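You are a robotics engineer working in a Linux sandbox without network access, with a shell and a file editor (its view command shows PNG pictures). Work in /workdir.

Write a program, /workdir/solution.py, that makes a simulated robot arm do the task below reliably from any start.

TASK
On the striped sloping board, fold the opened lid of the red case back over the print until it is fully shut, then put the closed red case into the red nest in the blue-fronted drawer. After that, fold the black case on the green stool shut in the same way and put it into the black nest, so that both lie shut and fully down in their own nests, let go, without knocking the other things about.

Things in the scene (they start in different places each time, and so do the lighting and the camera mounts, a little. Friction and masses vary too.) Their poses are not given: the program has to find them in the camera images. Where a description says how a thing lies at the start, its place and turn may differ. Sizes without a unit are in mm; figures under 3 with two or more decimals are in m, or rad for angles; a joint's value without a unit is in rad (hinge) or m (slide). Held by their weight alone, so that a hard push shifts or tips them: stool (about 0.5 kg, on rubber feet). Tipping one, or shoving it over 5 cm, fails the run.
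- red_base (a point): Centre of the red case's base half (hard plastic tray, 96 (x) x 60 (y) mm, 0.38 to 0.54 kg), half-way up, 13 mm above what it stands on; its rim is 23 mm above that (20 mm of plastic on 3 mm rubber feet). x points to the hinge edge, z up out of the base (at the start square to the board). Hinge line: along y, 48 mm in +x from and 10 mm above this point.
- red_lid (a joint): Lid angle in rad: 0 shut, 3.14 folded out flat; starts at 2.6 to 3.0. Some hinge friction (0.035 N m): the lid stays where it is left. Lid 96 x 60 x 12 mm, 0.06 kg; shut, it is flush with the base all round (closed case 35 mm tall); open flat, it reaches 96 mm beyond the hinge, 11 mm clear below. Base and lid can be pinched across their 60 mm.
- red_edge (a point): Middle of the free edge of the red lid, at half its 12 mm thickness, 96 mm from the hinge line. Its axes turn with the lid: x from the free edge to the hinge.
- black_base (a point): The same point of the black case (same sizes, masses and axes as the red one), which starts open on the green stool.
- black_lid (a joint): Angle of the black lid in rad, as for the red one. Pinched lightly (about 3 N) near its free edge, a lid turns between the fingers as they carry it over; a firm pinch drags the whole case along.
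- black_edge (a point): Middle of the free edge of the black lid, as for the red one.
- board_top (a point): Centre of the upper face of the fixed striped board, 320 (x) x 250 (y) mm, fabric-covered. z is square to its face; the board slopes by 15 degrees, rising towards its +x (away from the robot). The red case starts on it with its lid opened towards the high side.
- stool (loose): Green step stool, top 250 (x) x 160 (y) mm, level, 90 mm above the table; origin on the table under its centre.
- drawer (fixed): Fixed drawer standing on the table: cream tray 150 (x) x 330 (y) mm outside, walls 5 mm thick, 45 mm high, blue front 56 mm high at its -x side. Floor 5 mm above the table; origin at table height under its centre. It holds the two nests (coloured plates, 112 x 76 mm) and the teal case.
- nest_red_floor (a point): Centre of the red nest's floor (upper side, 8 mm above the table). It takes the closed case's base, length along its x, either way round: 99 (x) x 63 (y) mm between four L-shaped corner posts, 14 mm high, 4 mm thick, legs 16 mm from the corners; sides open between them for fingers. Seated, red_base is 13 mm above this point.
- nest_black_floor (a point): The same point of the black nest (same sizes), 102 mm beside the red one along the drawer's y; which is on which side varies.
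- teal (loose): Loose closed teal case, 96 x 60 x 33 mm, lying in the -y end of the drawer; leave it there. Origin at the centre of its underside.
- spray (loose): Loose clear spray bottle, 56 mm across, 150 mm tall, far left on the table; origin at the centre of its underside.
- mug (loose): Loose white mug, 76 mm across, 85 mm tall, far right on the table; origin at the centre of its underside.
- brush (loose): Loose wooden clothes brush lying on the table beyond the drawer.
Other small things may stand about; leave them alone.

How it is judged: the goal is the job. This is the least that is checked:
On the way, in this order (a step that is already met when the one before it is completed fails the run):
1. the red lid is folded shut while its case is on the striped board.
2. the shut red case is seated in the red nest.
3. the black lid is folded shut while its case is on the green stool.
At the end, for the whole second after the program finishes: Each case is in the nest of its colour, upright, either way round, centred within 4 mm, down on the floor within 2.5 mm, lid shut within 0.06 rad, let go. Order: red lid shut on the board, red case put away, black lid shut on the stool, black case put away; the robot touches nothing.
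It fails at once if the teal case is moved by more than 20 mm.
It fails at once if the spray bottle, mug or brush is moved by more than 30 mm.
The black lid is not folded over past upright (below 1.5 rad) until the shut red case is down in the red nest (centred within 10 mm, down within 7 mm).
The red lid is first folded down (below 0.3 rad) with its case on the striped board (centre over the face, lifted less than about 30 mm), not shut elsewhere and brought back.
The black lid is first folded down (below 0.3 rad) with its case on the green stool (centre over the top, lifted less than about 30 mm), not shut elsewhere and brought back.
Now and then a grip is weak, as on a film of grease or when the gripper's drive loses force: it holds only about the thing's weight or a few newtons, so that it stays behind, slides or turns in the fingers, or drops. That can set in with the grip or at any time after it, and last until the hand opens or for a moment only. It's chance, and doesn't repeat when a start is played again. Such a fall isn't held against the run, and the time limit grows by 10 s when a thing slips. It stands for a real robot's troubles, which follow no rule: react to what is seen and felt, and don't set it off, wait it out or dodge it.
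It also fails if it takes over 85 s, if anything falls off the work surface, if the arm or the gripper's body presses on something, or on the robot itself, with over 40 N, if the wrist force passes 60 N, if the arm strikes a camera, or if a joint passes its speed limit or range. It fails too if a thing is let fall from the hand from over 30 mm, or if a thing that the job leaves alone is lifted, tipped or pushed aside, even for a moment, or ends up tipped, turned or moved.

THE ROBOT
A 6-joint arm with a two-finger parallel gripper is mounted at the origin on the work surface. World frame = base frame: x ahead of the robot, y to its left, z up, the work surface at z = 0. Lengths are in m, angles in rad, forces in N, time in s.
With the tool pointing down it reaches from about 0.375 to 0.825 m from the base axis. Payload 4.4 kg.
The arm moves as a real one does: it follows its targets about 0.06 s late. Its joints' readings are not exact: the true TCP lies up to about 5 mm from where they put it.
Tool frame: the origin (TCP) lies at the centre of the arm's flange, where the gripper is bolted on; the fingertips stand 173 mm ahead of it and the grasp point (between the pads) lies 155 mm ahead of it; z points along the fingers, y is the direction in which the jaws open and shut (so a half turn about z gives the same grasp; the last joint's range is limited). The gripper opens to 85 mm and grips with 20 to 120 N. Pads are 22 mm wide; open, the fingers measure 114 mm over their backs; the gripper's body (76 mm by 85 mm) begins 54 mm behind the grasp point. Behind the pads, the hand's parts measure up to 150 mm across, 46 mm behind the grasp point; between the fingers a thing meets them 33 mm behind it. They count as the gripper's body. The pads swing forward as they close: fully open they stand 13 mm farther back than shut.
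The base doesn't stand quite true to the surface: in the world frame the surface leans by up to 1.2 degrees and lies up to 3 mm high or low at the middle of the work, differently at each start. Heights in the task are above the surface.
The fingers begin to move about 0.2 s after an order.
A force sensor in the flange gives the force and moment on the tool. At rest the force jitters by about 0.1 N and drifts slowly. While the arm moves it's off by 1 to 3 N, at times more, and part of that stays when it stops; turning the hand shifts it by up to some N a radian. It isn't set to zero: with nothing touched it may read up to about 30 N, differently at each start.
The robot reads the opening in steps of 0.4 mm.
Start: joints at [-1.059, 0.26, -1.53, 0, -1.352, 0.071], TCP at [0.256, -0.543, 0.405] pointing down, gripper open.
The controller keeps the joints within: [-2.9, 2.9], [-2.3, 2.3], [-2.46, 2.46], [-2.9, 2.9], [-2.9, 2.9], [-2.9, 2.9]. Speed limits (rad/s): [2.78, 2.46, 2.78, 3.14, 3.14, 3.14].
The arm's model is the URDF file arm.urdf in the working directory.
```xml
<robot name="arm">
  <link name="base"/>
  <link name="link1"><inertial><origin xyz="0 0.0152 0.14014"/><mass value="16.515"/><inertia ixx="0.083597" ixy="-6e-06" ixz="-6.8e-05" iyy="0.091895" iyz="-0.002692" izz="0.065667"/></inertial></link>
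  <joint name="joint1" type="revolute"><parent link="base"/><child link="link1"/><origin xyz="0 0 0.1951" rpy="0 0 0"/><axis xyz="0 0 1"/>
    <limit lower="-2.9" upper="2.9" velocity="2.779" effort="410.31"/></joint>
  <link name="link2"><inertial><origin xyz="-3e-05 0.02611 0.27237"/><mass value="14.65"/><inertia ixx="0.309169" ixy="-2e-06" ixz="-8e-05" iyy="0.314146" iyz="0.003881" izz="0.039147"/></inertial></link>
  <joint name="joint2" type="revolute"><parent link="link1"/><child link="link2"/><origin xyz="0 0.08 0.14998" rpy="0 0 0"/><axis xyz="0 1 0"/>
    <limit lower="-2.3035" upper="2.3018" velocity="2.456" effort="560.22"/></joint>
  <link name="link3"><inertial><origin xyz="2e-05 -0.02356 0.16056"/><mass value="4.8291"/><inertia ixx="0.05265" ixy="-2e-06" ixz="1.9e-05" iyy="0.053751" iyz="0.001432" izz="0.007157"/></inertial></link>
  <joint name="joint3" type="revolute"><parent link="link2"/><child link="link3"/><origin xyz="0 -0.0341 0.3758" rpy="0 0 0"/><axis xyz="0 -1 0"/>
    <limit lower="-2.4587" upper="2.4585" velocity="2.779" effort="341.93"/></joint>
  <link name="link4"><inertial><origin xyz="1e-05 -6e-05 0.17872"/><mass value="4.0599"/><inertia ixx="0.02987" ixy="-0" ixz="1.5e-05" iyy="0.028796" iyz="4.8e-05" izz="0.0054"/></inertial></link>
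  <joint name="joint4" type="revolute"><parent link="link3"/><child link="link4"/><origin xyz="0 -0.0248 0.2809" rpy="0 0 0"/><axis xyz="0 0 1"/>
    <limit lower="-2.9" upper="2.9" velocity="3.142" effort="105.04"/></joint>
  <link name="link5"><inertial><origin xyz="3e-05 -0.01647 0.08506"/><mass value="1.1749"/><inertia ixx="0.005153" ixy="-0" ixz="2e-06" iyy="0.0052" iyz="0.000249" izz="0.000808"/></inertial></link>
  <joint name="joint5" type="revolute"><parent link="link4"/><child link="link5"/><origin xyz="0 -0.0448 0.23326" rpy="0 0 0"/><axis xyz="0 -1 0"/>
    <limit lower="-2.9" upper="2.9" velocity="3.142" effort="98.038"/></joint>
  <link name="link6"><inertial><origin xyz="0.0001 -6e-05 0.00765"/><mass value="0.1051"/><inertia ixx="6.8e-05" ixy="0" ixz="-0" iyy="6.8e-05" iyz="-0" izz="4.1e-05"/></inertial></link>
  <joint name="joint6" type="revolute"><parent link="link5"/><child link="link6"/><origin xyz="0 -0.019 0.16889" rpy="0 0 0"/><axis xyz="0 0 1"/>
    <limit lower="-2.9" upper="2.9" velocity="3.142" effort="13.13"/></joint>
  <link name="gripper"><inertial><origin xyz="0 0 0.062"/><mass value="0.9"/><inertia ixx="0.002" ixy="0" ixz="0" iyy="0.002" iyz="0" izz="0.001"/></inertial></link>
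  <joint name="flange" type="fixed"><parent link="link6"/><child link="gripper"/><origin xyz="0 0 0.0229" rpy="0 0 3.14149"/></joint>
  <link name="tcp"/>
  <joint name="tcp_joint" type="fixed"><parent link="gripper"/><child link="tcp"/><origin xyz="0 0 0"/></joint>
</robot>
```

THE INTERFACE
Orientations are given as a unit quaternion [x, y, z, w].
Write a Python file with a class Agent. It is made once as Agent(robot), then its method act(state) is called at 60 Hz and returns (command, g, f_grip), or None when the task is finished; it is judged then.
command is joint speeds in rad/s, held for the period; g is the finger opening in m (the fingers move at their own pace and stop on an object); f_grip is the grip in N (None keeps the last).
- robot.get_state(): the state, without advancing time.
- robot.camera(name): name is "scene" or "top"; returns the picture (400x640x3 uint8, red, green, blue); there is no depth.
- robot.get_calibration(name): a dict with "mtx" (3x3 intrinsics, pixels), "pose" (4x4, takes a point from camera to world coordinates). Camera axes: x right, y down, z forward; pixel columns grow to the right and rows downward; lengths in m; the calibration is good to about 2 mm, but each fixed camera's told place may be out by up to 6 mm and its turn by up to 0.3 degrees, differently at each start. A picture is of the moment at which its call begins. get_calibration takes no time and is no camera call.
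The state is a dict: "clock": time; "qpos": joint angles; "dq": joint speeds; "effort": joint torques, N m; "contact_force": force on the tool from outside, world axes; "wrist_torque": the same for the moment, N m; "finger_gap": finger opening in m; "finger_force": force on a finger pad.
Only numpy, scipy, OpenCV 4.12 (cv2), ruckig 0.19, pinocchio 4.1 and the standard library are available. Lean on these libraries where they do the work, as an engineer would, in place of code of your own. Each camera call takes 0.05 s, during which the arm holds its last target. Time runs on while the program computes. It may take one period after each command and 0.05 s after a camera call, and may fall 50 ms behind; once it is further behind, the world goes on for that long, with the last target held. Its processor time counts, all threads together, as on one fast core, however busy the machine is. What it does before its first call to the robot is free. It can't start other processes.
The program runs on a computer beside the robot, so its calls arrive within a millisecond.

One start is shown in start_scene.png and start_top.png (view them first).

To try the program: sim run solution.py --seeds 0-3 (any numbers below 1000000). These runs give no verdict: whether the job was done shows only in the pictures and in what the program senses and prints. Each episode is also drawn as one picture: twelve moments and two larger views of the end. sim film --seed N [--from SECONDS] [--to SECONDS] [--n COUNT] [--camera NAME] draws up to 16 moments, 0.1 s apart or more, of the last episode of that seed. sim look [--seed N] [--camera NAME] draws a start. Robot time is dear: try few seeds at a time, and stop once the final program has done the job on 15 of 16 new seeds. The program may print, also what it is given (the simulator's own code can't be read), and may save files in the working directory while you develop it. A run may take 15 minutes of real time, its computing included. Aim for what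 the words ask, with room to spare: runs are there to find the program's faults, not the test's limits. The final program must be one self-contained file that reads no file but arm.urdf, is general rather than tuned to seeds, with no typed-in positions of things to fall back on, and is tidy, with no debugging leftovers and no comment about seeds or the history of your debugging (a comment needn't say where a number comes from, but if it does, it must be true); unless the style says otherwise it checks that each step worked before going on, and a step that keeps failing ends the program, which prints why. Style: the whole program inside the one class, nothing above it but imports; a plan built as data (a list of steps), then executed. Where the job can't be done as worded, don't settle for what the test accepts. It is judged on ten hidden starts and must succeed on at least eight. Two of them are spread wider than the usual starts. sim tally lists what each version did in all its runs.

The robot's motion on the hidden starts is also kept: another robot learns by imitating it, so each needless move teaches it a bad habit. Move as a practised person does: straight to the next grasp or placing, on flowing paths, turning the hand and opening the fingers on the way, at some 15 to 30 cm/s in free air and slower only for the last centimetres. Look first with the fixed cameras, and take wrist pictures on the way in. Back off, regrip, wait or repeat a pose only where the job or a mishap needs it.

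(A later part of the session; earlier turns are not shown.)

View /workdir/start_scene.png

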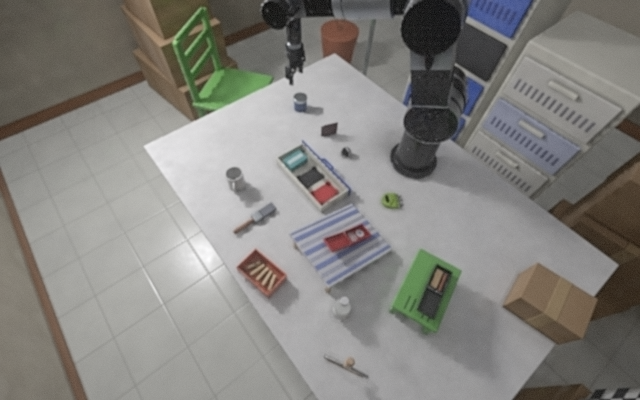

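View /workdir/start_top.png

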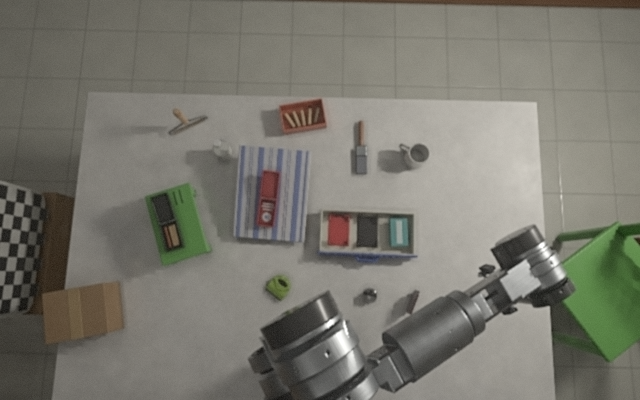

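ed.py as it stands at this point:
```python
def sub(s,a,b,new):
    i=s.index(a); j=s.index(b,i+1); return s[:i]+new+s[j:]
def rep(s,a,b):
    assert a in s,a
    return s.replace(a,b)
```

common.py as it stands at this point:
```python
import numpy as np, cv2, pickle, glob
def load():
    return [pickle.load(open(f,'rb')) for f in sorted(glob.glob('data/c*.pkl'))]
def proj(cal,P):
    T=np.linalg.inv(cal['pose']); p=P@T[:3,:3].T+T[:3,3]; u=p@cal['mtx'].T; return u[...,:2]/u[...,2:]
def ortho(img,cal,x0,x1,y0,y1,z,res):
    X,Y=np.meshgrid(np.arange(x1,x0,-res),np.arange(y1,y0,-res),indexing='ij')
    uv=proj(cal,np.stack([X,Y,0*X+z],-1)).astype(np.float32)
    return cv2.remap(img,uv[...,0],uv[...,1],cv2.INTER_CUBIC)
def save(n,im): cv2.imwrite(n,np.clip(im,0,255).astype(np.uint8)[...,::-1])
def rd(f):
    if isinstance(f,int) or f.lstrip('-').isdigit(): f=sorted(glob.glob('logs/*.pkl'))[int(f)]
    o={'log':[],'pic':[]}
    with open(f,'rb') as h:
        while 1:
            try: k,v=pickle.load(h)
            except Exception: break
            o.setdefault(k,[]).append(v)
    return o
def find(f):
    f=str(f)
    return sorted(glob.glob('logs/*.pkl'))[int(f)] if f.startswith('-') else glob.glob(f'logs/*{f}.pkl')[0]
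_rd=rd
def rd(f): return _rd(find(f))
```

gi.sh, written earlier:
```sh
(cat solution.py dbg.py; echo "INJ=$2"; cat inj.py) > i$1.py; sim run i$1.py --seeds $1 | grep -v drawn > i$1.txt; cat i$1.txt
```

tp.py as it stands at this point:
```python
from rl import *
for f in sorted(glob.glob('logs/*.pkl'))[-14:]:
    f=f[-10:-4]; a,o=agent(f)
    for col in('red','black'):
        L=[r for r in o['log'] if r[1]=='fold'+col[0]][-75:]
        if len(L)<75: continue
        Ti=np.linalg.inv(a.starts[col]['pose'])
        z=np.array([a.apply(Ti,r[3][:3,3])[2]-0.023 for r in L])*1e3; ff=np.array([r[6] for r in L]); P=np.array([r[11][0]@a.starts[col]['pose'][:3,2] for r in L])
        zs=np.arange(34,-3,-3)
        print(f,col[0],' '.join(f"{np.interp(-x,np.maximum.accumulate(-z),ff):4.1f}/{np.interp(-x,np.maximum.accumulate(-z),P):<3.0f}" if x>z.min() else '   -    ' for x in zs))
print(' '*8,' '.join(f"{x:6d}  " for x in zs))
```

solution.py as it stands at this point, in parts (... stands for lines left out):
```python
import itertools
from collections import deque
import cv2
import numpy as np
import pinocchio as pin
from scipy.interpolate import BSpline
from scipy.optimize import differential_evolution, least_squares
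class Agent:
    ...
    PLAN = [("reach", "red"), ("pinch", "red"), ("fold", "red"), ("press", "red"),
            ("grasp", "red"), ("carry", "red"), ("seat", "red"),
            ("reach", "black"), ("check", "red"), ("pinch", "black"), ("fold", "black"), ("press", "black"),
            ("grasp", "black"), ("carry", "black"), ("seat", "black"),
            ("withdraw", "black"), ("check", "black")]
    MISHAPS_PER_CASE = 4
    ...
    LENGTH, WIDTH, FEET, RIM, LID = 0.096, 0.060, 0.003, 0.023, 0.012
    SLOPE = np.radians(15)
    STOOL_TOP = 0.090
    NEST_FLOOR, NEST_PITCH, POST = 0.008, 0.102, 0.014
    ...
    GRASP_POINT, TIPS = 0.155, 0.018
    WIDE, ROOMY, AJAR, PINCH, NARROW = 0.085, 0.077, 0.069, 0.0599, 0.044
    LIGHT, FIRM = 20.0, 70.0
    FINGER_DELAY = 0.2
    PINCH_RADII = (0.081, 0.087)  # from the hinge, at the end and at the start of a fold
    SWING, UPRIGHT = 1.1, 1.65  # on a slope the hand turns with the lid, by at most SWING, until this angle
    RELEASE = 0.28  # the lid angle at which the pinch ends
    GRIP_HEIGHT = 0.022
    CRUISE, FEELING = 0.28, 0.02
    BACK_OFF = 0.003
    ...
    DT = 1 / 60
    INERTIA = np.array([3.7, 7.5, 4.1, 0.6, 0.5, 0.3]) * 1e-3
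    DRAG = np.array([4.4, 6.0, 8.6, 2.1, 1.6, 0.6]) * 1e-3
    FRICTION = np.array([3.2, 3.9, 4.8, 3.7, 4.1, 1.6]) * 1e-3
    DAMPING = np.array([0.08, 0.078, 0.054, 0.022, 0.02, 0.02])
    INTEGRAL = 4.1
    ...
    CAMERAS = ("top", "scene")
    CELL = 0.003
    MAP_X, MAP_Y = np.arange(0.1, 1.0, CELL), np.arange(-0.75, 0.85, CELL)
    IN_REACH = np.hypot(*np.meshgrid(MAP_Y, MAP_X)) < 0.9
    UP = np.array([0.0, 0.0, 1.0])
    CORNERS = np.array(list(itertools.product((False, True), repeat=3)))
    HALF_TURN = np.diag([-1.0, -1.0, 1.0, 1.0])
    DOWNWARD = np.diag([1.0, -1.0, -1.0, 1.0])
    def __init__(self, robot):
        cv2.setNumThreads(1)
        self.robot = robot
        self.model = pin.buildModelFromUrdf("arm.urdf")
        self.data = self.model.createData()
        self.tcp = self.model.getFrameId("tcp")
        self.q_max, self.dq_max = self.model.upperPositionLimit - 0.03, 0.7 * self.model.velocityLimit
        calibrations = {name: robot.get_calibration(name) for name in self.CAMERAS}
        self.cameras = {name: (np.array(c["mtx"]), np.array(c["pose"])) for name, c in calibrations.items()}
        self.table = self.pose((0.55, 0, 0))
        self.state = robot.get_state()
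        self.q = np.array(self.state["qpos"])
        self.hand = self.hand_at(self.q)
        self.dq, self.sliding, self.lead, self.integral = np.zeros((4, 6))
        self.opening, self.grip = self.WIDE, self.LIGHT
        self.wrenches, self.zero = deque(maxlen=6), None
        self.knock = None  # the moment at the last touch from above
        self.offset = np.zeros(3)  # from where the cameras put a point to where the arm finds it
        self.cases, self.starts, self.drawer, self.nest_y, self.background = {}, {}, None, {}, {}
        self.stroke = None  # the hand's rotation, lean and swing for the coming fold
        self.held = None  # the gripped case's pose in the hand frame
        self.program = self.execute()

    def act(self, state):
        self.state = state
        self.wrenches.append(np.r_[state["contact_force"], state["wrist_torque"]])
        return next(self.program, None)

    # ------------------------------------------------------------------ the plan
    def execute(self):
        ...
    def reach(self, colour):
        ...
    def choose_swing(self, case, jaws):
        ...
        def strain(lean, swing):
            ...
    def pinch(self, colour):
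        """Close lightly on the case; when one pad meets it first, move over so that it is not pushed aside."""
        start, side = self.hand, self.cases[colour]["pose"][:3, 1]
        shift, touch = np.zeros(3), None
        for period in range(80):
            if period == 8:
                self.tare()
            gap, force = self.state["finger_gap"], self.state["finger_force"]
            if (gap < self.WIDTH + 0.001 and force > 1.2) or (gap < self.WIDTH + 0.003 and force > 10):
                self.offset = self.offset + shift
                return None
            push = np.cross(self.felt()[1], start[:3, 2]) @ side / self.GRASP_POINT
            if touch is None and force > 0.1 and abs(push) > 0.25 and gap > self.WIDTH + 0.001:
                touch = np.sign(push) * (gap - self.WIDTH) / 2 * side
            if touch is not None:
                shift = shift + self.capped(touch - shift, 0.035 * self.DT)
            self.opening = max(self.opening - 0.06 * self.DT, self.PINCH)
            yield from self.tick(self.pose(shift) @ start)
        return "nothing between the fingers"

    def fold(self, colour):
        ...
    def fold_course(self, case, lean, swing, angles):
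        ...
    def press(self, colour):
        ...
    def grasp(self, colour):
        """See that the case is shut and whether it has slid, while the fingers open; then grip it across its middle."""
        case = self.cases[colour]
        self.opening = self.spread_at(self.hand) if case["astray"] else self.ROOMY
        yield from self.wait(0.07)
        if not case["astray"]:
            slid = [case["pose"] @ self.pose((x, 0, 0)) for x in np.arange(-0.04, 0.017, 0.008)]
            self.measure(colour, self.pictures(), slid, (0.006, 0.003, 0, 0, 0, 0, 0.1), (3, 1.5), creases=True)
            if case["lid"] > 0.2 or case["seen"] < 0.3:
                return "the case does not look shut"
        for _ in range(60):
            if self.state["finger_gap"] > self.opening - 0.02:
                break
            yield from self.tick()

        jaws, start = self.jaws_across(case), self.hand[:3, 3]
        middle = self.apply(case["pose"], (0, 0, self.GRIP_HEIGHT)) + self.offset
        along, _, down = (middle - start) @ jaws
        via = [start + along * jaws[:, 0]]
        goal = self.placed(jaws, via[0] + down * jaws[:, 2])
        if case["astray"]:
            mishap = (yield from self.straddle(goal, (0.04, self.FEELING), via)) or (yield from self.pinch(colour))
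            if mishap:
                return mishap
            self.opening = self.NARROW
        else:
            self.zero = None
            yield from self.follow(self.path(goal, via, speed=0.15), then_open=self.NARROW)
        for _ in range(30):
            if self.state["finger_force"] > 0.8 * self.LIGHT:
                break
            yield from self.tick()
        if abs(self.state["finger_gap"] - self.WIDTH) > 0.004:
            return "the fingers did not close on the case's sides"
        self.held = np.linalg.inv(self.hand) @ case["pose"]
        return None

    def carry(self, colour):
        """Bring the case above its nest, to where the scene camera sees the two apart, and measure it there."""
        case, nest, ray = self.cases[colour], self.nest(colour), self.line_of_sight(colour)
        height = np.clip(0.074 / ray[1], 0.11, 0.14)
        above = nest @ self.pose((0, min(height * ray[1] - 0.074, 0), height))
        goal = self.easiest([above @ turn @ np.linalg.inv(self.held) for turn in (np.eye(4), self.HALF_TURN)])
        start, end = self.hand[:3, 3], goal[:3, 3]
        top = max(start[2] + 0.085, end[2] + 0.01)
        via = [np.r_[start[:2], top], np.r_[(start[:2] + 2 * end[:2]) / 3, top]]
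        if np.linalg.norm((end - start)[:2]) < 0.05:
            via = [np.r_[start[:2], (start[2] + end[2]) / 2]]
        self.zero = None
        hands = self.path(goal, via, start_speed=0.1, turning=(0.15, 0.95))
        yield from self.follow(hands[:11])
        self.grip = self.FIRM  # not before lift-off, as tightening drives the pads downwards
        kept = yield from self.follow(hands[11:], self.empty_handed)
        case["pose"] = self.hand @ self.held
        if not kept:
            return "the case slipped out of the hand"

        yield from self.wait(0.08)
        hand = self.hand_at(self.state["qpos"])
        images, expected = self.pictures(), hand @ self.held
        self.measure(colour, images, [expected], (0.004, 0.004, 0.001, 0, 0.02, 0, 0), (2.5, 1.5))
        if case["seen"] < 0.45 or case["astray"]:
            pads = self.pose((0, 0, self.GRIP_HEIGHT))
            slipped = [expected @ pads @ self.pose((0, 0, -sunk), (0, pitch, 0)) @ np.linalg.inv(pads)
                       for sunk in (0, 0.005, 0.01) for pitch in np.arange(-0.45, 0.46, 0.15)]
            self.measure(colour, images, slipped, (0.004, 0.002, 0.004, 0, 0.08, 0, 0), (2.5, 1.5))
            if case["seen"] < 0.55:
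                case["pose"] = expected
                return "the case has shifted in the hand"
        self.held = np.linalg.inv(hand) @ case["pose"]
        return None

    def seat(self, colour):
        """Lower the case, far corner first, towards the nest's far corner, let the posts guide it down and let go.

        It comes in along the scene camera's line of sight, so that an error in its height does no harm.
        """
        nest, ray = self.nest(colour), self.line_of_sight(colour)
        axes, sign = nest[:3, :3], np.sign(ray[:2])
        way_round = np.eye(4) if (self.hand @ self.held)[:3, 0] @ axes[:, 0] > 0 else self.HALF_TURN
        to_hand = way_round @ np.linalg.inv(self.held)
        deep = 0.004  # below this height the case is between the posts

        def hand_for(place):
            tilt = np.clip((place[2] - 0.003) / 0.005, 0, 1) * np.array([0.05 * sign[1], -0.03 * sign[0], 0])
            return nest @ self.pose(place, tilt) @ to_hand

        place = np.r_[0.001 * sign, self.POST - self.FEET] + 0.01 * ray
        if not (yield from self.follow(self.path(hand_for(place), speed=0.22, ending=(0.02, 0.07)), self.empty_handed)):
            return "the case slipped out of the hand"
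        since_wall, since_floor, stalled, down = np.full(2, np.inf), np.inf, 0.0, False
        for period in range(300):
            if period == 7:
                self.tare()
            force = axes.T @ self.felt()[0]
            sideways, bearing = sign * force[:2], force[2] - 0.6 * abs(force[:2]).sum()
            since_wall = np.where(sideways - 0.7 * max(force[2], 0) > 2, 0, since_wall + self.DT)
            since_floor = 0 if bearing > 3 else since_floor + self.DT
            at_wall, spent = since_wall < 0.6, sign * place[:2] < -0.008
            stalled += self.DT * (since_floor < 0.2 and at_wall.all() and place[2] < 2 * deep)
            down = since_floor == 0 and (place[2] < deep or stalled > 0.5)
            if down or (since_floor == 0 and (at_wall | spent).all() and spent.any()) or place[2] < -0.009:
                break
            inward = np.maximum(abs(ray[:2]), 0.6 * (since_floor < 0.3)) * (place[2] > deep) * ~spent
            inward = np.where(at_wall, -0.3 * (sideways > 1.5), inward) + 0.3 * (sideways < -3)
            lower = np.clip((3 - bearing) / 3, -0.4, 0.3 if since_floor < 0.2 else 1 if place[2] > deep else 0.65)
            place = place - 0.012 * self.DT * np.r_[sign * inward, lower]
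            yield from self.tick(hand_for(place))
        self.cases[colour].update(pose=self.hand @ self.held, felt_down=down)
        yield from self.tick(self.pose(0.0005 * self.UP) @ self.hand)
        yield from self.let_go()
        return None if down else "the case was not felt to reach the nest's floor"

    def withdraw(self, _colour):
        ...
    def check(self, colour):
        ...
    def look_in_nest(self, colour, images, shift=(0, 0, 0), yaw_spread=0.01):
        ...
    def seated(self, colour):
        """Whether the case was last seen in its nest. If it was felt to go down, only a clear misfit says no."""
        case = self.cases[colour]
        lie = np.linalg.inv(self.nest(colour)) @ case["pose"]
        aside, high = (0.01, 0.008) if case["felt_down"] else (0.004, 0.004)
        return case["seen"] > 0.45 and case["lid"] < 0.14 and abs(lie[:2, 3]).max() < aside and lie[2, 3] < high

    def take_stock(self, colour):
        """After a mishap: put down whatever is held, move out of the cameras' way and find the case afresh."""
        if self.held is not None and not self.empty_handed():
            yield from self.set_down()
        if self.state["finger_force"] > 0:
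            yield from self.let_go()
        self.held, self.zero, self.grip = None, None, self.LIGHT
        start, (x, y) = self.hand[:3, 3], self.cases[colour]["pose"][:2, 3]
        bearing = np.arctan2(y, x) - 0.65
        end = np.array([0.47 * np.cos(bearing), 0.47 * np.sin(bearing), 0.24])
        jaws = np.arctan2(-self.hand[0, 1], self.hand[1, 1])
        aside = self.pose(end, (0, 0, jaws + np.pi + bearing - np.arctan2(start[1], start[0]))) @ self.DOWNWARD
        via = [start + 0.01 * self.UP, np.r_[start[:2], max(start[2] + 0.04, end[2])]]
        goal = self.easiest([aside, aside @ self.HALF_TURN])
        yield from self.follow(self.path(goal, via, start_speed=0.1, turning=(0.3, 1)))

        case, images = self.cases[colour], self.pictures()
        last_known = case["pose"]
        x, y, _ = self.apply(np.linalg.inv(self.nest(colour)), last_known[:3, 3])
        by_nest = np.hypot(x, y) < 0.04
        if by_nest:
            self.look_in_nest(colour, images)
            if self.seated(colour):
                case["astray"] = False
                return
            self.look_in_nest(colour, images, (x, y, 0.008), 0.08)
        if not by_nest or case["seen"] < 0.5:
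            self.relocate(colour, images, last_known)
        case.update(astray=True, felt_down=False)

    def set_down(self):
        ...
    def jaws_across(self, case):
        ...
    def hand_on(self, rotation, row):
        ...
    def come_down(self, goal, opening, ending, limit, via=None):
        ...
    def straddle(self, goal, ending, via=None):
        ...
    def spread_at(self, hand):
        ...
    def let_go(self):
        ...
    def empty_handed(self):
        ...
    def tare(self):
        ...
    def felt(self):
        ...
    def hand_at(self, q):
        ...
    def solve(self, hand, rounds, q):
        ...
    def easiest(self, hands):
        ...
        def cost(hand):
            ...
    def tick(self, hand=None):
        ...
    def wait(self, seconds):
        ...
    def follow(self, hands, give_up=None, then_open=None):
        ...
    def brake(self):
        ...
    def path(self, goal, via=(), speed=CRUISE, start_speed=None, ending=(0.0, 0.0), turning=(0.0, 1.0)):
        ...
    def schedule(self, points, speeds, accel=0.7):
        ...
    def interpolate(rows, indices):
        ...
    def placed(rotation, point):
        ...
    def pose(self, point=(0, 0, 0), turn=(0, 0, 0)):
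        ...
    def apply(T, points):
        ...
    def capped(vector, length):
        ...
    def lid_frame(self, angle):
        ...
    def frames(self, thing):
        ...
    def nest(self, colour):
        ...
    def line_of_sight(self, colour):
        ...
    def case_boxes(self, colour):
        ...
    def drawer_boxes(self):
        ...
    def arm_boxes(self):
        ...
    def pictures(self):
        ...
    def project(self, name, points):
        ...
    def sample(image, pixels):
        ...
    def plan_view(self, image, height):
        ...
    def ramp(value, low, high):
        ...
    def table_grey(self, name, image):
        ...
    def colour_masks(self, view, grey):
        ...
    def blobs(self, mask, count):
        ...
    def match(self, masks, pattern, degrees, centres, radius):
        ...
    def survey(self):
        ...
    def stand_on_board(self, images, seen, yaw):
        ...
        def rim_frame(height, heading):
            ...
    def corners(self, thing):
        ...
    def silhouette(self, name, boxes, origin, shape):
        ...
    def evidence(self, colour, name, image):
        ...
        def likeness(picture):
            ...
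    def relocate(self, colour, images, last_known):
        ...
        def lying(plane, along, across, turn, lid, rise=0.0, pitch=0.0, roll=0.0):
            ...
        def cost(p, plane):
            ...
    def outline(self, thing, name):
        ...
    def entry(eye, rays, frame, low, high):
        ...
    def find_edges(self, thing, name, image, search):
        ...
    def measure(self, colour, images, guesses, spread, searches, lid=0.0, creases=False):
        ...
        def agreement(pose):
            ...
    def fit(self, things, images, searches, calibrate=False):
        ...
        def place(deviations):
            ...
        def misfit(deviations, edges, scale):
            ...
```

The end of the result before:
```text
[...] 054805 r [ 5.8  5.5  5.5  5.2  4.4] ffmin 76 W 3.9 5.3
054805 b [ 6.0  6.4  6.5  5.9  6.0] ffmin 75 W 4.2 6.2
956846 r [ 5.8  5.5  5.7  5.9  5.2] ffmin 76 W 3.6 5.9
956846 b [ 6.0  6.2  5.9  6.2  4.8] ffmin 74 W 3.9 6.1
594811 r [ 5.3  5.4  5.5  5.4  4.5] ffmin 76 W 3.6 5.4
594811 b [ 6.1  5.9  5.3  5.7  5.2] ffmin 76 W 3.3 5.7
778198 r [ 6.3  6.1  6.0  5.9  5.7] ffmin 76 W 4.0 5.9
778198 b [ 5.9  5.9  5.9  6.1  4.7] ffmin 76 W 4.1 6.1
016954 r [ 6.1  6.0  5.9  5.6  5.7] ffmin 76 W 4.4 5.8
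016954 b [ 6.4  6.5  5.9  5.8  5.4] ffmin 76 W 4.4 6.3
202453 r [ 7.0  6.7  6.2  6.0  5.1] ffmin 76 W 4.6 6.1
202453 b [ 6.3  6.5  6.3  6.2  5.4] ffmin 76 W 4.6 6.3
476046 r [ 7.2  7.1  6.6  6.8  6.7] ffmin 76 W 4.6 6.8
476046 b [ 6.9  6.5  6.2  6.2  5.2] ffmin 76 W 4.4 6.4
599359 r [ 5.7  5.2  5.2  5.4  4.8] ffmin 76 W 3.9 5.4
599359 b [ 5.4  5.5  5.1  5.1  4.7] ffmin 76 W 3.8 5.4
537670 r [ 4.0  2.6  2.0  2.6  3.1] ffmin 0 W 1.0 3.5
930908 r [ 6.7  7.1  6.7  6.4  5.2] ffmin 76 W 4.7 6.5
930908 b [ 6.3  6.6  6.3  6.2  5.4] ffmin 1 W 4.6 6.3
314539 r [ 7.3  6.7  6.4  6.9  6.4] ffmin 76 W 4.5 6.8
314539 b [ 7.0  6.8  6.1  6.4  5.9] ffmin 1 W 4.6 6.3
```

```bash
cd /workdir && cat > p13.py <<'E'
from ed import *
s=open('solution.py').read()
s=sub(s,'''        for _ in range(30):
            if self.state["finger_force"] > 0.8''','''        self.held = np.linalg.inv(self.hand) @ case''','''        for _ in range(30):
            if self.state["finger_force"] > 0.8 * self.LIGHT:
                break
            yield from self.tick()
        else:
            return "the grip did not build up"
        if abs(self.state["finger_gap"] - self.WIDTH) > 0.004:
            return "the fingers did not close on the case's sides"
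''')
s=rep(s,'''        self.wrenches.append(np.r_[state["contact_force"], state["wrist_torque"]])
''','''        self.wrenches.append(np.r_[state["contact_force"], state["wrist_torque"]])
        if state["finger_gap"] > self.AJAR:
            self.unladen = np.mean(self.wrenches, 0)[2]
''')
s=rep(s,'''        self.knock = None''','''        self.unladen = 0.0  # the upward force last read with the fingers open
        self.knock = None''')
s=sub(s,'''        self.zero = None
        hands = self.path(goal, via, start_speed=0.1''','''        case["pose"] = self.hand @ self.held
        if not kept''','''
        def slipping():
            weight = self.unladen - np.mean(self.wrenches, 0)[2]
            return self.empty_handed() or (0.016 < self.hand[2, 3] - start[2] < 0.035 and weight < 3.1)

        self.zero, hands = None, self.path(goal, via, start_speed=0.1, turning=(0.15, 0.95))
        yield from self.follow(hands[:11])
        self.grip = self.FIRM  # not before lift-off, as tightening drives the pads downwards
        kept = yield from self.follow(hands[11:], slipping)
''')
s=rep(s,'"the case slipped out of the hand"\n\n        yield from self.wait(0.08)','"the case is slipping from the hand"\n\n        yield from self.wait(0.08)')
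s=rep(s,'for sunk in (0, 0.005, 0.01)','for sunk in (0, 0.005, 0.01, 0.015)')
s=sub(s,'''        aside, high = (0.01''','    def take_stock','''        seen, aside, high = (0.45, 0.01, 0.008) if case["felt_down"] else (0.6, 0.004, 0.004)
        return case["seen"] > seen and case["lid"] < 0.14 and abs(lie[:2, 3]).max() < aside and lie[2, 3] < high

''')
s=rep(s,'if not by_nest or case["seen"] < 0.5:','if not by_nest or case["seen"] < 0.55:')
s=rep(s,'''            push = np.cross(''','''            if np.linalg.norm(self.felt()[0]) > 18:
                self.opening = gap
                yield from self.brake()
                return "a closing finger met something fixed"
            push = np.cross(''')
open('solution.py','w').write(s)
E
python p13.py; python - <<'E'
from common import *
o=[]
for f in sorted(glob.glob('logs/*.pkl'))[-14:]:
    L=rd(f[-10:-4])['log']
    for c in 'rb':
        I=[i for i,r in enumerate(L) if r[1]=='carry'+c]
        if not I: continue
        i=I[0]; j=max(k for k in range(i) if L[k][5]>0.069)
        F0=np.mean([r[7][2] for r in L[j-5:j+1]]); z0=L[i][2][2,3]
        o.append(round(min(F0-np.mean([r[7][2] for r in L[k-5:k+1]]) for k in I[:45] if .016<L[k][2][2,3]-z0<.035),1))
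print(np.array(o))
E
sed -i 's/s.z>6/s.z>4/; s/st\[.finger_force.\]<0.05/st["finger_force"]<0.4/' inj.py
sh gi.sh 11 "('carryr',0.0,9,0.06)";  sh gi.sh 12 "('carryb',1.3,9,0.0605)"
```

```text
[4.7 5.8 5.1 6.  4.9 6.5 5.3 6.3 5.4 6.1 5.2 5.  5.7 5.6 5.2 5.5 6.1 6.
 6.2 5.7 4.7 4.8 1.9 6.2 5.9 6.2 5.7]
seed 11: ran (48.08 s, 1.0 s of it while the program computed)
  peaks (forces smoothed over 0.04 s; joint_speed as a share of its limit): {'wrist_N': 25.46, 'joint_speed': 0.44}
  printed:
    logs/1799223301378352485.pkl
      [4.7-7.7] foldr pk 16 lean 0.83/1.10 offset [-0.5 -1.7 -0. ] ff [2.9 4.5 6.3] -> None
      [7.7-9.8] pressr pk 20 rise -5.1 -> None
      [9.8-10.8] graspr pk 20 seen 0.57 lid 0.058 held [ 5.7  2.3 21.3] -> None
      [10.8-11.3] carryr pk 29 seen 0.57 lid 0.058 held [ 5.7  2.3 21.3] -> the case is slipping from the hand
    11.3 s, carry red: the case is slipping from the hand
      inj end 12.08
      [11.3-14.6] take_stockr pk 7 seen 0.82 lid -0.109 in nest [-89.5 360.4  53.7] tilt [-14.7   2.1] -> None
      [14.6-18.4] pressr pk 18 rise -7.5 -> None
      [18.4-21.6] pinchr pk 22 seen 0.82 lid 0.000 held [ 5.8  1.8 21.2] -> None
      [21.6-23.8] carryr pk 24 seen 0.67 lid 0.000 held [13.2  0.8 20.7] -> None
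      [23.8-28.2] seatr pk 18 end [-2.6 -3.7  3. ] -> None
      [32.9-32.9] checkr pk 3 seen 0.99 lid 0.000 in nest [-1.8 -1.2 -2.3] tilt [-0. -0.] -> None
      [33.7-36.0] foldb pk 9 lean 0.00/0.00 offset [ 4.6  3.3 -0. ] ff [2.7 4.  4.5] -> None
      [36.0-37.7] pressb pk 26 rise 0.3 -> None
      [37.7-38.7] graspb pk 8 seen 0.79 lid 0.025 held [-1.5 -6.2 22. ] -> None
      [38.7-41.7] carryb pk 28 seen 0.94 lid 0.000 held [-8.5 -1.7 21.6] -> None
      [41.7-45.6] seatb pk 8 end [-0.6 -1.4 -3.7] -> None
      [46.7-46.7] checkb pk 2 seen 0.76 lid -0.011 in nest [-1.8 -1.2  2.5] tilt [-0. -0.] -> None
    Both cases lie shut in their nests.
1 run
seed 12: ran (45.38 s, 0.9 s of it while the program computed)
  peaks (forces smoothed over 0.04 s; joint_speed as a share of its limit): {'wrist_N': 24.31, 'joint_speed': 0.44}
  printed:
    logs/1799223358802466918.pkl
      [5.2-8.5] foldr pk 12 lean 0.61/1.10 offset [-0.9 -3.6 -0.1] ff [2.9 3.6 6.2] -> None
      [8.5-10.2] pressr pk 23 rise 2.8 -> None
      [10.2-11.2] graspr pk 6 seen 0.79 lid -0.084 held [ 5.8 -3.6 21.2] -> None
      [11.2-13.5] carryr pk 34 seen 0.81 lid 0.000 held [ 7.1 -2.9 20.9] -> None
      [13.5-17.3] seatr pk 14 end [-3.8 -2.   0.1] -> None
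      [21.5-21.6] checkr pk 1 seen 0.95 lid -0.046 in nest [-3.8 -1.3  0.2] tilt [ 0. -0.] -> None
      [22.3-24.7] foldb pk 7 lean 0.00/0.00 offset [-0.9 -3.6 -0.1] ff [2.8 3.2 7.1] -> None
      [24.7-26.2] pressb pk 23 rise 6.3 -> None
      [26.2-27.2] graspb pk 7 seen 0.69 lid 0.036 held [ 1.1 -4.2 21.9] -> None
      inj end 28.77
      [27.2-28.9] carryb pk 29 seen 0.69 lid 0.036 held [ 1.1 -4.2 21.9] -> the case is slipping from the hand
    28.9 s, carry black: the case is slipping from the hand
      [28.9-31.0] take_stockb pk 2 seen 0.78 lid 0.005 in nest [-86.3 235.6  52.1] tilt [-14.8  -0.1] -> None
      [31.0-34.3] pressb pk 17 rise -22.6 -> None
      [34.3-37.6] pinchb pk 14 seen 0.78 lid 0.000 held [ 4.9 -3.6 21.5] -> None
      [37.6-39.4] carryb pk 15 seen 0.78 lid 0.000 held [ 8.3 -4.6 27.3] -> None
      [39.4-43.0] seatb pk 11 end [-1.3  0.  -0. ] -> None
      [44.0-44.0] checkb pk 1 seen 0.73 lid 0.018 in nest [-0.7 -1.2  0.7] tilt [ 0. -0.] -> None
    Both cases lie shut in their nests.
1 run
```

```bash
cd /workdir && awk 'length>120{print FILENAME": "FNR" "length}' solution.py; python -m pyflakes solution.py 2>&1 | head; for c in $(grep -oE '\b[A-Z][A-Z_]{1,}\b' solution.py | sort | uniq -c | awk '$1==1{print $2}'); do echo -n "$c "; done; echo; sed -n 1,475p solution.py
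```

```text
solution.py: 443 121
solution.py: 797 121
CC_STAT_AREA INTER_CUBIC INTER_LINEAR LOCAL TM_CCORR WARP_INVERSE_MAP 
import itertools
from collections import deque

import cv2
import numpy as np
import pinocchio as pin
from scipy.interpolate import BSpline
from scipy.optimize import differential_evolution, least_squares


class Agent:
    """Folds two hinged cases shut and seats each in the nest of its colour.

    Box models are fitted to both cameras' pictures. A lid is carried over in a light pinch and pressed home
    with the fingertips. A held case is measured against its nest in the scene camera, then slid into the nest's
    corner by feel.

    Frames: a case's origin is under the centre of its base, x towards the hinge, z up. The hand frame is the tool
    frame moved to the grasp point. Steps are generators that yield one command per period and return None on
    success, or else what went wrong.
    """

    PLAN = [("reach", "red"), ("pinch", "red"), ("fold", "red"), ("press", "red"),
            ("grasp", "red"), ("carry", "red"), ("seat", "red"),
            ("reach", "black"), ("check", "red"), ("pinch", "black"), ("fold", "black"), ("press", "black"),
            ("grasp", "black"), ("carry", "black"), ("seat", "black"),
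            ("withdraw", "black"), ("check", "black")]
    MISHAPS_PER_CASE = 4

    # The things.
    LENGTH, WIDTH, FEET, RIM, LID = 0.096, 0.060, 0.003, 0.023, 0.012
    SLOPE = np.radians(15)
    STOOL_TOP = 0.090
    NEST_FLOOR, NEST_PITCH, POST = 0.008, 0.102, 0.014

    # Handling.
    GRASP_POINT, TIPS = 0.155, 0.018
    WIDE, ROOMY, AJAR, PINCH, NARROW = 0.085, 0.077, 0.069, 0.0599, 0.044
    LIGHT, FIRM = 20.0, 70.0
    FINGER_DELAY = 0.2
    PINCH_RADII = (0.081, 0.087)  # from the hinge, at the end and at the start of a fold
    SWING, UPRIGHT = 1.1, 1.65  # on a slope the hand turns with the lid, by at most SWING, until this angle
    RELEASE = 0.28  # the lid angle at which the pinch ends
    GRIP_HEIGHT = 0.022
    CRUISE, FEELING = 0.28, 0.02
    BACK_OFF = 0.003

    # The joint servos: the error in rad that each load causes, their damping in s and integral rate in 1/s.
    DT = 1 / 60
    INERTIA = np.array([3.7, 7.5, 4.1, 0.6, 0.5, 0.3]) * 1e-3
    DRAG = np.array([4.4, 6.0, 8.6, 2.1, 1.6, 0.6]) * 1e-3
    FRICTION = np.array([3.2, 3.9, 4.8, 3.7, 4.1, 1.6]) * 1e-3
    DAMPING = np.array([0.08, 0.078, 0.054, 0.022, 0.02, 0.02])
    INTEGRAL = 4.1

    # Plan views of the work surface.
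    CAMERAS = ("top", "scene")
    CELL = 0.003
    MAP_X, MAP_Y = np.arange(0.1, 1.0, CELL), np.arange(-0.75, 0.85, CELL)
    IN_REACH = np.hypot(*np.meshgrid(MAP_Y, MAP_X)) < 0.9

    UP = np.array([0.0, 0.0, 1.0])
    CORNERS = np.array(list(itertools.product((False, True), repeat=3)))
    HALF_TURN = np.diag([-1.0, -1.0, 1.0, 1.0])
    DOWNWARD = np.diag([1.0, -1.0, -1.0, 1.0])

    def __init__(self, robot):
        cv2.setNumThreads(1)
        self.robot = robot
        self.model = pin.buildModelFromUrdf("arm.urdf")
        self.data = self.model.createData()
        self.tcp = self.model.getFrameId("tcp")
        self.q_max, self.dq_max = self.model.upperPositionLimit - 0.03, 0.7 * self.model.velocityLimit
        calibrations = {name: robot.get_calibration(name) for name in self.CAMERAS}
        self.cameras = {name: (np.array(c["mtx"]), np.array(c["pose"])) for name, c in calibrations.items()}
        self.table = self.pose((0.55, 0, 0))
        self.state = robot.get_state()
        self.q = np.array(self.state["qpos"])
        self.hand = self.hand_at(self.q)
        self.dq, self.sliding, self.lead, self.integral = np.zeros((4, 6))
        self.opening, self.grip = self.WIDE, self.LIGHT
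        self.wrenches, self.zero = deque(maxlen=6), None
        self.unladen = 0.0  # the upward force last read with the fingers open
        self.knock = None  # the moment at the last touch from above
        self.offset = np.zeros(3)  # from where the cameras put a point to where the arm finds it
        self.cases, self.starts, self.drawer, self.nest_y, self.background = {}, {}, None, {}, {}
        self.stroke = None  # the hand's rotation, lean and swing for the coming fold
        self.held = None  # the gripped case's pose in the hand frame
        self.program = self.execute()

    def act(self, state):
        self.state = state
        self.wrenches.append(np.r_[state["contact_force"], state["wrist_torque"]])
        if state["finger_gap"] > self.AJAR:
            self.unladen = np.mean(self.wrenches, 0)[2]
        return next(self.program, None)

    # ------------------------------------------------------------------ the plan

    def execute(self):
        trouble = self.survey()
        index, mishaps = 0, {"red": 0, "black": 0}
        while index < len(self.PLAN) and not trouble:
            step, colour = self.PLAN[index]
            mishap = yield from getattr(self, step)(colour)
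            index += 1
            if not mishap:
                continue
            print(f"{self.state['clock']:.1f} s, {step} {colour}: {mishap}")
            mishaps[colour] += 1
            yield from self.take_stock(colour)
            case = self.cases[colour]
            if not case["astray"]:
                index = len(self.PLAN) if colour == "black" else self.PLAN.index(("reach", "black"))
            elif mishaps[colour] > self.MISHAPS_PER_CASE:
                trouble = f"the {colour} case keeps failing, lastly in '{step}': {mishap}"
            elif case["seen"] < 0.35 or case["pose"][2, 2] < 0.7:
                trouble = f"the {colour} case is not to be seen lying upright"
            else:
                index = self.PLAN.index(("reach" if case["lid"] > 0.5 else "press", colour))
        print(f"Stopped: {trouble}." if trouble else "Both cases lie shut in their nests.")

    def reach(self, colour):
        """Bring the open fingers astride the lid, near its free edge."""
        case = self.cases[colour]
        jaws = self.jaws_across(case)
        lean, swing = self.choose_swing(case, jaws)
        self.stroke = jaws, lean, swing
        start = self.fold_course(case, lean, swing, np.array([case["lid"]]))[0]
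        ending = (0.035, self.FEELING) if case["astray"] else (0.02, 0.06)
        return (yield from self.straddle(self.hand_on(jaws, start), ending))

    def choose_swing(self, case, jaws):
        """(lean, swing) for a fold: on a slope, the widest swing that keeps elbow and wrist clear of their limits."""
        upright = self.solve(self.placed(jaws, case["pose"][:3, 3] + 0.05 * self.UP), 30, self.q)

        def strain(lean, swing):
            course = self.fold_course(case, lean, swing, np.array([case["lid"], self.UPRIGHT - 0.1, 1.25]))
            q = np.array([self.solve(self.hand_on(jaws, row), 7, upright) for row in course])
            return max(abs(q[:, 2] + 1.45).max(), 1.3 - abs(q[:, 4]).min())

        widest = min(case["lid"] - self.UPRIGHT, self.SWING) if case["pose"][2, 0] > 0.1 else 0.0
        for swing in np.arange(widest, 0, -0.1):
            for lean in swing * np.array(sorted(np.linspace(0.2, 0.8, 13), key=lambda share: abs(share - 0.55))):
                if strain(lean, swing) < 0.9:
                    return lean, swing
        return 0.0, 0.0

    def pinch(self, colour):
        """Close lightly on the case; when one pad meets it first, move over so that it is not pushed aside."""
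        start, side = self.hand, self.cases[colour]["pose"][:3, 1]
        shift, touch = np.zeros(3), None
        for period in range(80):
            if period == 8:
                self.tare()
            gap, force = self.state["finger_gap"], self.state["finger_force"]
            if (gap < self.WIDTH + 0.001 and force > 1.2) or (gap < self.WIDTH + 0.003 and force > 10):
                self.offset = self.offset + shift
                return None
            if np.linalg.norm(self.felt()[0]) > 18:
                self.opening = gap
                yield from self.brake()
                return "a closing finger met something fixed"
            push = np.cross(self.felt()[1], start[:3, 2]) @ side / self.GRASP_POINT
            if touch is None and force > 0.1 and abs(push) > 0.25 and gap > self.WIDTH + 0.001:
                touch = np.sign(push) * (gap - self.WIDTH) / 2 * side
            if touch is not None:
                shift = shift + self.capped(touch - shift, 0.035 * self.DT)
            self.opening = max(self.opening - 0.06 * self.DT, self.PINCH)
            yield from self.tick(self.pose(shift) @ start)
        return "nothing between the fingers"

    def fold(self, colour):
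        """Carry the lid over, letting it turn between the pads, and let go before the fingertips reach the base.

        The fingers act as a stiff spring, so a pinch far lighter than the least grip is set by their opening.
        """
        case, (jaws, lean, swing) = self.cases[colour], self.stroke
        normal = case["pose"][:3, 2]
        angles = np.linspace(case["lid"], self.RELEASE, 240)
        course = self.fold_course(case, lean, swing, angles)
        speeds = np.interp(angles, (0.5, 1.6, 1.9), (0.12, 0.1, 0.11 + 0.09 * (swing > 0)))
        indices = self.schedule(course * np.repeat((1, 0.2), 3), speeds, accel=0.4)
        slack, relief = 0, 0.0
        for period, (angle, *row) in enumerate(self.interpolate(np.c_[angles, course], indices)):
            pinch, pressure = self.state["finger_force"], self.felt()[0] @ normal
            if period >= len(indices) - self.FINGER_DELAY / self.DT:
                self.opening = self.AJAR
            elif pinch < 2:
                self.opening = max(self.opening - 0.0002 * self.DT, self.PINCH - 0.0002)
            slack = slack + 1 if pinch < 0.3 else 0
            if slack > 20:
                return "the lid slipped out of the pinch"
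            if pressure > 22:
                yield from self.brake()
                return "the lid would not go down"
            bear_down = swing > 0 and 1.1 < angle < 1.95 and pressure < 3 and relief > -0.008
            relief += self.DT * (0.04 * np.clip((pressure - 8) / 4, 0, 1) - 0.025 * bear_down)
            yield from self.tick(self.pose(relief * min(angle, 1) * normal) @ self.hand_on(jaws, np.array(row)))
        case["lid"] = self.RELEASE
        return None

    def fold_course(self, case, lean, swing, angles):
        """Rows of the hand's (place, turn from upright) that take the lid through the given angles.

        On a slope the case slides more easily than its lid turns in the pinch. So the hand turns with the rising
        lid, from lean through swing, and from the top on it bears down towards the hinge.
        """
        radius = np.interp(angles, (1.1, 1.9), self.PINCH_RADII)
        cos, sin = np.cos(angles), np.sin(angles)
        local = np.c_[self.LENGTH / 2 - radius * cos + self.LID / 2 * sin, 0 * angles,
                      self.RIM + radius * sin + self.LID / 2 * cos]
        near = np.add.outer(angles, np.linspace(-0.15, 0.15, 61))
        stages = (0.3, self.UPRIGHT - 0.35, self.UPRIGHT, self.UPRIGHT + swing + 0.15)
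        leans = np.interp(near, stages, (0, lean - swing, lean - swing, lean + 0.15 * (swing > 0))).mean(1)
        return np.c_[self.apply(case["pose"], local) + self.offset, np.outer(leans, case["pose"][:3, 1])]

    def press(self, colour):
        """Narrow the fingers above the lid and push it home with their tips, which also tells the case's height."""
        case = self.cases[colour]
        jaws, doubt = self.jaws_across(case), 0.018 if case["astray"] else 0.011
        up = -jaws[:, 2]
        touch = self.apply(case["pose"], (-0.008, 0, self.RIM + self.LID)) + self.offset
        touch += (self.TIPS + 0.006 * abs(case["pose"][:3, 0] @ up)) * up
        via = None
        if np.linalg.norm(self.hand[:3, 3] - touch) < 0.06:  # fresh from the fold
            yield from self.follow(self.path(self.placed(jaws, touch + 0.036 * up)), then_open=self.NARROW)
            via = []
        goal = self.placed(jaws, touch - 1.5 * doubt * up)
        if not (yield from self.come_down(goal, self.NARROW, (2.5 * doubt, self.FEELING), 4, via)):
            return "the fingertips did not meet the lid"
        if self.state["finger_gap"] > self.WIDTH - 0.005:
            return "the lid got caught between the fingers"
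        higher = up @ (self.hand[:3, 3] - touch) - self.BACK_OFF
        case.update(lid=0.0, pose=self.pose(higher * up) @ case["pose"])
        return None

    def grasp(self, colour):
        """See that the case is shut and whether it has slid, while the fingers open; then grip it across its middle."""
        case = self.cases[colour]
        self.opening = self.spread_at(self.hand) if case["astray"] else self.ROOMY
        yield from self.wait(0.07)
        if not case["astray"]:
            slid = [case["pose"] @ self.pose((x, 0, 0)) for x in np.arange(-0.04, 0.017, 0.008)]
            self.measure(colour, self.pictures(), slid, (0.006, 0.003, 0, 0, 0, 0, 0.1), (3, 1.5), creases=True)
            if case["lid"] > 0.2 or case["seen"] < 0.3:
                return "the case does not look shut"
        for _ in range(60):
            if self.state["finger_gap"] > self.opening - 0.02:
                break
            yield from self.tick()

        jaws, start = self.jaws_across(case), self.hand[:3, 3]
        middle = self.apply(case["pose"], (0, 0, self.GRIP_HEIGHT)) + self.offset
        along, _, down = (middle - start) @ jaws
        via = [start + along * jaws[:, 0]]
        goal = self.placed(jaws, via[0] + down * jaws[:, 2])
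        if case["astray"]:
            mishap = (yield from self.straddle(goal, (0.04, self.FEELING), via)) or (yield from self.pinch(colour))
            if mishap:
                return mishap
            self.opening = self.NARROW
        else:
            self.zero = None
            yield from self.follow(self.path(goal, via, speed=0.15), then_open=self.NARROW)
        for _ in range(30):
            if self.state["finger_force"] > 0.8 * self.LIGHT:
                break
            yield from self.tick()
        else:
            return "the grip did not build up"
        if abs(self.state["finger_gap"] - self.WIDTH) > 0.004:
            return "the fingers did not close on the case's sides"
        self.held = np.linalg.inv(self.hand) @ case["pose"]
        return None

    def carry(self, colour):
        """Bring the case above its nest, to where the scene camera sees the two apart, and measure it there."""
        case, nest, ray = self.cases[colour], self.nest(colour), self.line_of_sight(colour)
        height = np.clip(0.074 / ray[1], 0.11, 0.14)
        above = nest @ self.pose((0, min(height * ray[1] - 0.074, 0), height))
        goal = self.easiest([above @ turn @ np.linalg.inv(self.held) for turn in (np.eye(4), self.HALF_TURN)])
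        start, end = self.hand[:3, 3], goal[:3, 3]
        top = max(start[2] + 0.085, end[2] + 0.01)
        via = [np.r_[start[:2], top], np.r_[(start[:2] + 2 * end[:2]) / 3, top]]
        if np.linalg.norm((end - start)[:2]) < 0.05:
            via = [np.r_[start[:2], (start[2] + end[2]) / 2]]

        def slipping():
            weight = self.unladen - np.mean(self.wrenches, 0)[2]
            return self.empty_handed() or (0.016 < self.hand[2, 3] - start[2] < 0.035 and weight < 3.1)

        self.zero, hands = None, self.path(goal, via, start_speed=0.1, turning=(0.15, 0.95))
        yield from self.follow(hands[:11])
        self.grip = self.FIRM  # not before lift-off, as tightening drives the pads downwards
        kept = yield from self.follow(hands[11:], slipping)
        case["pose"] = self.hand @ self.held
        if not kept:
            return "the case is slipping from the hand"

        yield from self.wait(0.08)
        hand = self.hand_at(self.state["qpos"])
        images, expected = self.pictures(), hand @ self.held
        self.measure(colour, images, [expected], (0.004, 0.004, 0.001, 0, 0.02, 0, 0), (2.5, 1.5))
        if case["seen"] < 0.45 or case["astray"]:
            pads = self.pose((0, 0, self.GRIP_HEIGHT))
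            slipped = [expected @ pads @ self.pose((0, 0, -sunk), (0, pitch, 0)) @ np.linalg.inv(pads)
                       for sunk in (0, 0.005, 0.01, 0.015) for pitch in np.arange(-0.45, 0.46, 0.15)]
            self.measure(colour, images, slipped, (0.004, 0.002, 0.004, 0, 0.08, 0, 0), (2.5, 1.5))
            if case["seen"] < 0.55:
                case["pose"] = expected
                return "the case has shifted in the hand"
        self.held = np.linalg.inv(hand) @ case["pose"]
        return None

    def seat(self, colour):
        """Lower the case, far corner first, towards the nest's far corner, let the posts guide it down and let go.

        It comes in along the scene camera's line of sight, so that an error in its height does no harm.
        """
        nest, ray = self.nest(colour), self.line_of_sight(colour)
        axes, sign = nest[:3, :3], np.sign(ray[:2])
        way_round = np.eye(4) if (self.hand @ self.held)[:3, 0] @ axes[:, 0] > 0 else self.HALF_TURN
        to_hand = way_round @ np.linalg.inv(self.held)
        deep = 0.004  # below this height the case is between the posts

        def hand_for(place):
            tilt = np.clip((place[2] - 0.003) / 0.005, 0, 1) * np.array([0.05 * sign[1], -0.03 * sign[0], 0])
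            return nest @ self.pose(place, tilt) @ to_hand

        place = np.r_[0.001 * sign, self.POST - self.FEET] + 0.01 * ray
        if not (yield from self.follow(self.path(hand_for(place), speed=0.22, ending=(0.02, 0.07)), self.empty_handed)):
            return "the case slipped out of the hand"
        since_wall, since_floor, stalled, down = np.full(2, np.inf), np.inf, 0.0, False
        for period in range(300):
            if period == 7:
                self.tare()
            force = axes.T @ self.felt()[0]
            sideways, bearing = sign * force[:2], force[2] - 0.6 * abs(force[:2]).sum()
            since_wall = np.where(sideways - 0.7 * max(force[2], 0) > 2, 0, since_wall + self.DT)
            since_floor = 0 if bearing > 3 else since_floor + self.DT
            at_wall, spent = since_wall < 0.6, sign * place[:2] < -0.008
            stalled += self.DT * (since_floor < 0.2 and at_wall.all() and place[2] < 2 * deep)
            down = since_floor == 0 and (place[2] < deep or stalled > 0.5)
            if down or (since_floor == 0 and (at_wall | spent).all() and spent.any()) or place[2] < -0.009:
                break
            inward = np.maximum(abs(ray[:2]), 0.6 * (since_floor < 0.3)) * (place[2] > deep) * ~spent
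            inward = np.where(at_wall, -0.3 * (sideways > 1.5), inward) + 0.3 * (sideways < -3)
            lower = np.clip((3 - bearing) / 3, -0.4, 0.3 if since_floor < 0.2 else 1 if place[2] > deep else 0.65)
            place = place - 0.012 * self.DT * np.r_[sign * inward, lower]
            yield from self.tick(hand_for(place))
        self.cases[colour].update(pose=self.hand @ self.held, felt_down=down)
        yield from self.tick(self.pose(0.0005 * self.UP) @ self.hand)
        yield from self.let_go()
        return None if down else "the case was not felt to reach the nest's floor"

    def withdraw(self, _colour):
        yield from self.follow(self.path(self.pose(0.13 * self.UP) @ self.hand, start_speed=0.12))

    def check(self, colour):
        """See that the case lies shut in its nest."""
        yield from self.tick()
        self.look_in_nest(colour, self.pictures())
        return None if self.seated(colour) else "the case does not look seated"

    def look_in_nest(self, colour, images, shift=(0, 0, 0), yaw_spread=0.01):
        """Measure the case as lying in its nest, or at some shift from there."""
        case, nest = self.cases[colour], self.nest(colour)
        way_round = np.eye(4) if case["pose"][:3, 0] @ nest[:3, 0] > 0 else self.HALF_TURN
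        spread = (0.004, 0.004, 0.004, 0, 0, yaw_spread, 0.05)
        self.measure(colour, images, [nest @ self.pose(shift) @ way_round], spread, (3, 2, 1.5), creases=True)

        # An empty nest has edges in much the same places, but no dark side below a lighter top.
        x, d = np.meshgrid(np.linspace(-0.038, 0.038, 9), (-0.004, 0, 0.004))
        near = np.sign(self.line_of_sight(colour)[1]) * way_round[1, 1] * self.WIDTH / 2
        faces = np.stack([x, 0 * x + near, d + 0.021], -1), np.stack([x, 3 * d, 0 * x + self.RIM + self.LID], -1)
        pixels = [self.project("scene", self.apply(case["pose"], face)) for face in faces]
        side, top = (np.median(self.sample(images["scene"], p).sum(2) / self.sample(self.background["scene"], p).sum(2))
                     for p in pixels)
        if side > 0.94 * top:
            case["seen"] = 0.0

    def seated(self, colour):
        """Whether the case was last seen in its nest. If it was felt to go down, only a clear misfit says no."""
        case = self.cases[colour]
        lie = np.linalg.inv(self.nest(colour)) @ case["pose"]
        seen, aside, high = (0.45, 0.01, 0.008) if case["felt_down"] else (0.6, 0.004, 0.004)
        return case["seen"] > seen and case["lid"] < 0.14 and abs(lie[:2, 3]).max() < aside and lie[2, 3] < high

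    def take_stock(self, colour):
        """After a mishap: put down whatever is held, move out of the cameras' way and find the case afresh."""
        if self.held is not None and not self.empty_handed():
            yield from self.set_down()
        if self.state["finger_force"] > 0:
            yield from self.let_go()
        self.held, self.zero, self.grip = None, None, self.LIGHT
        start, (x, y) = self.hand[:3, 3], self.cases[colour]["pose"][:2, 3]
        bearing = np.arctan2(y, x) - 0.65
        end = np.array([0.47 * np.cos(bearing), 0.47 * np.sin(bearing), 0.24])
        jaws = np.arctan2(-self.hand[0, 1], self.hand[1, 1])
        aside = self.pose(end, (0, 0, jaws + np.pi + bearing - np.arctan2(start[1], start[0]))) @ self.DOWNWARD
        via = [start + 0.01 * self.UP, np.r_[start[:2], max(start[2] + 0.04, end[2])]]
        goal = self.easiest([aside, aside @ self.HALF_TURN])
        yield from self.follow(self.path(goal, via, start_speed=0.1, turning=(0.3, 1)))

        case, images = self.cases[colour], self.pictures()
        last_known = case["pose"]
        x, y, _ = self.apply(np.linalg.inv(self.nest(colour)), last_known[:3, 3])
        by_nest = np.hypot(x, y) < 0.04
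        if by_nest:
            self.look_in_nest(colour, images)
            if self.seated(colour):
                case["astray"] = False
                return
            self.look_in_nest(colour, images, (x, y, 0.008), 0.08)
        if not by_nest or case["seen"] < 0.55:
            self.relocate(colour, images, last_known)
        case.update(astray=True, felt_down=False)

    def set_down(self):
        """Lower the hand until what it holds is borne by something else."""
        for period in range(400):
            if period in (0, 20):
                self.tare()
            if self.felt()[0][2] > 3.5 or self.empty_handed():
                break
            yield from self.tick(self.pose(-min(period / 10, 1) * 0.025 * self.DT * self.UP) @ self.hand)
        yield from self.tick(self.pose(0.001 * self.UP) @ self.hand)

    # ------------------------------------------------------------------ the hand

    def jaws_across(self, case):
        """The hand's rotation with the jaws across the case and the fingers as upright as that allows."""
        pitch = np.arctan2(case["pose"][2, 0], case["pose"][2, 2])
        hand = case["pose"] @ self.pose((0, 0, self.RIM), (0, pitch, 0)) @ self.DOWNWARD
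        return self.easiest([hand, hand @ self.HALF_TURN])[:3, :3]

    def hand_on(self, rotation, row):
        """The hand pose for a row of (place, turn from the given rotation)."""
        return self.placed(pin.exp3(row[3:]) @ rotation, row[:3])

    def come_down(self, goal, opening, ending, limit, via=None):
        """Arch over to the goal, setting the fingers on the way. If the force passes the limit, stop and return True."""
        start, end, jaws = self.hand[:3, 3], goal[:3, 3], goal[:3, 1]
        up = self.UP - jaws * jaws[2]
        if via is None:
            via = [end + 0.12 * up, end + ending[0] * up]
            if start[2] < end[2] + 0.08:
                via = [start + 0.01 * self.UP, np.r_[start[:2], max(start[2] + 0.03, end[2] + 0.1)], *via]
        hands = self.path(goal, via, ending=ending, turning=(0.1, 0.8))
        left = np.cumsum(np.linalg.norm(np.diff([hand[:3, 3] for hand in hands[::-1]], axis=0), axis=1))[::-1]
        self.zero = None
        for hand, to_go in zip(hands[1:], left):
            if left[0] - to_go > 0.04:
                self.opening = opening
            if self.zero is None and to_go < max(ending[0] + 0.004, 0.04 * (limit > 5)):
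                self.tare()
            yield from self.tick(hand)
            if self.felt()[0] @ up > limit:
                self.knock = self.felt()[1]
                yield from self.brake()
                return True
        return False

    def straddle(self, goal, ending, via=None):
        """Come down with a finger on either side of a case; if one lands on it, aim that way the next time."""
        if not (yield from self.come_down(goal, self.spread_at(goal), ending, 8, via)):
            return None
        jaws = goal[:3, 1]
        self.offset = self.offset + 0.008 * jaws * np.sign(np.cross(self.UP, self.knock) @ jaws)
        return "a finger came down on something"

    def spread_at(self, hand):
        """The widest opening there is room for."""
        in_drawer = (abs((np.linalg.inv(self.drawer["pose"]) @ hand)[:2, 3]) < (0.075, 0.165)).all()
```

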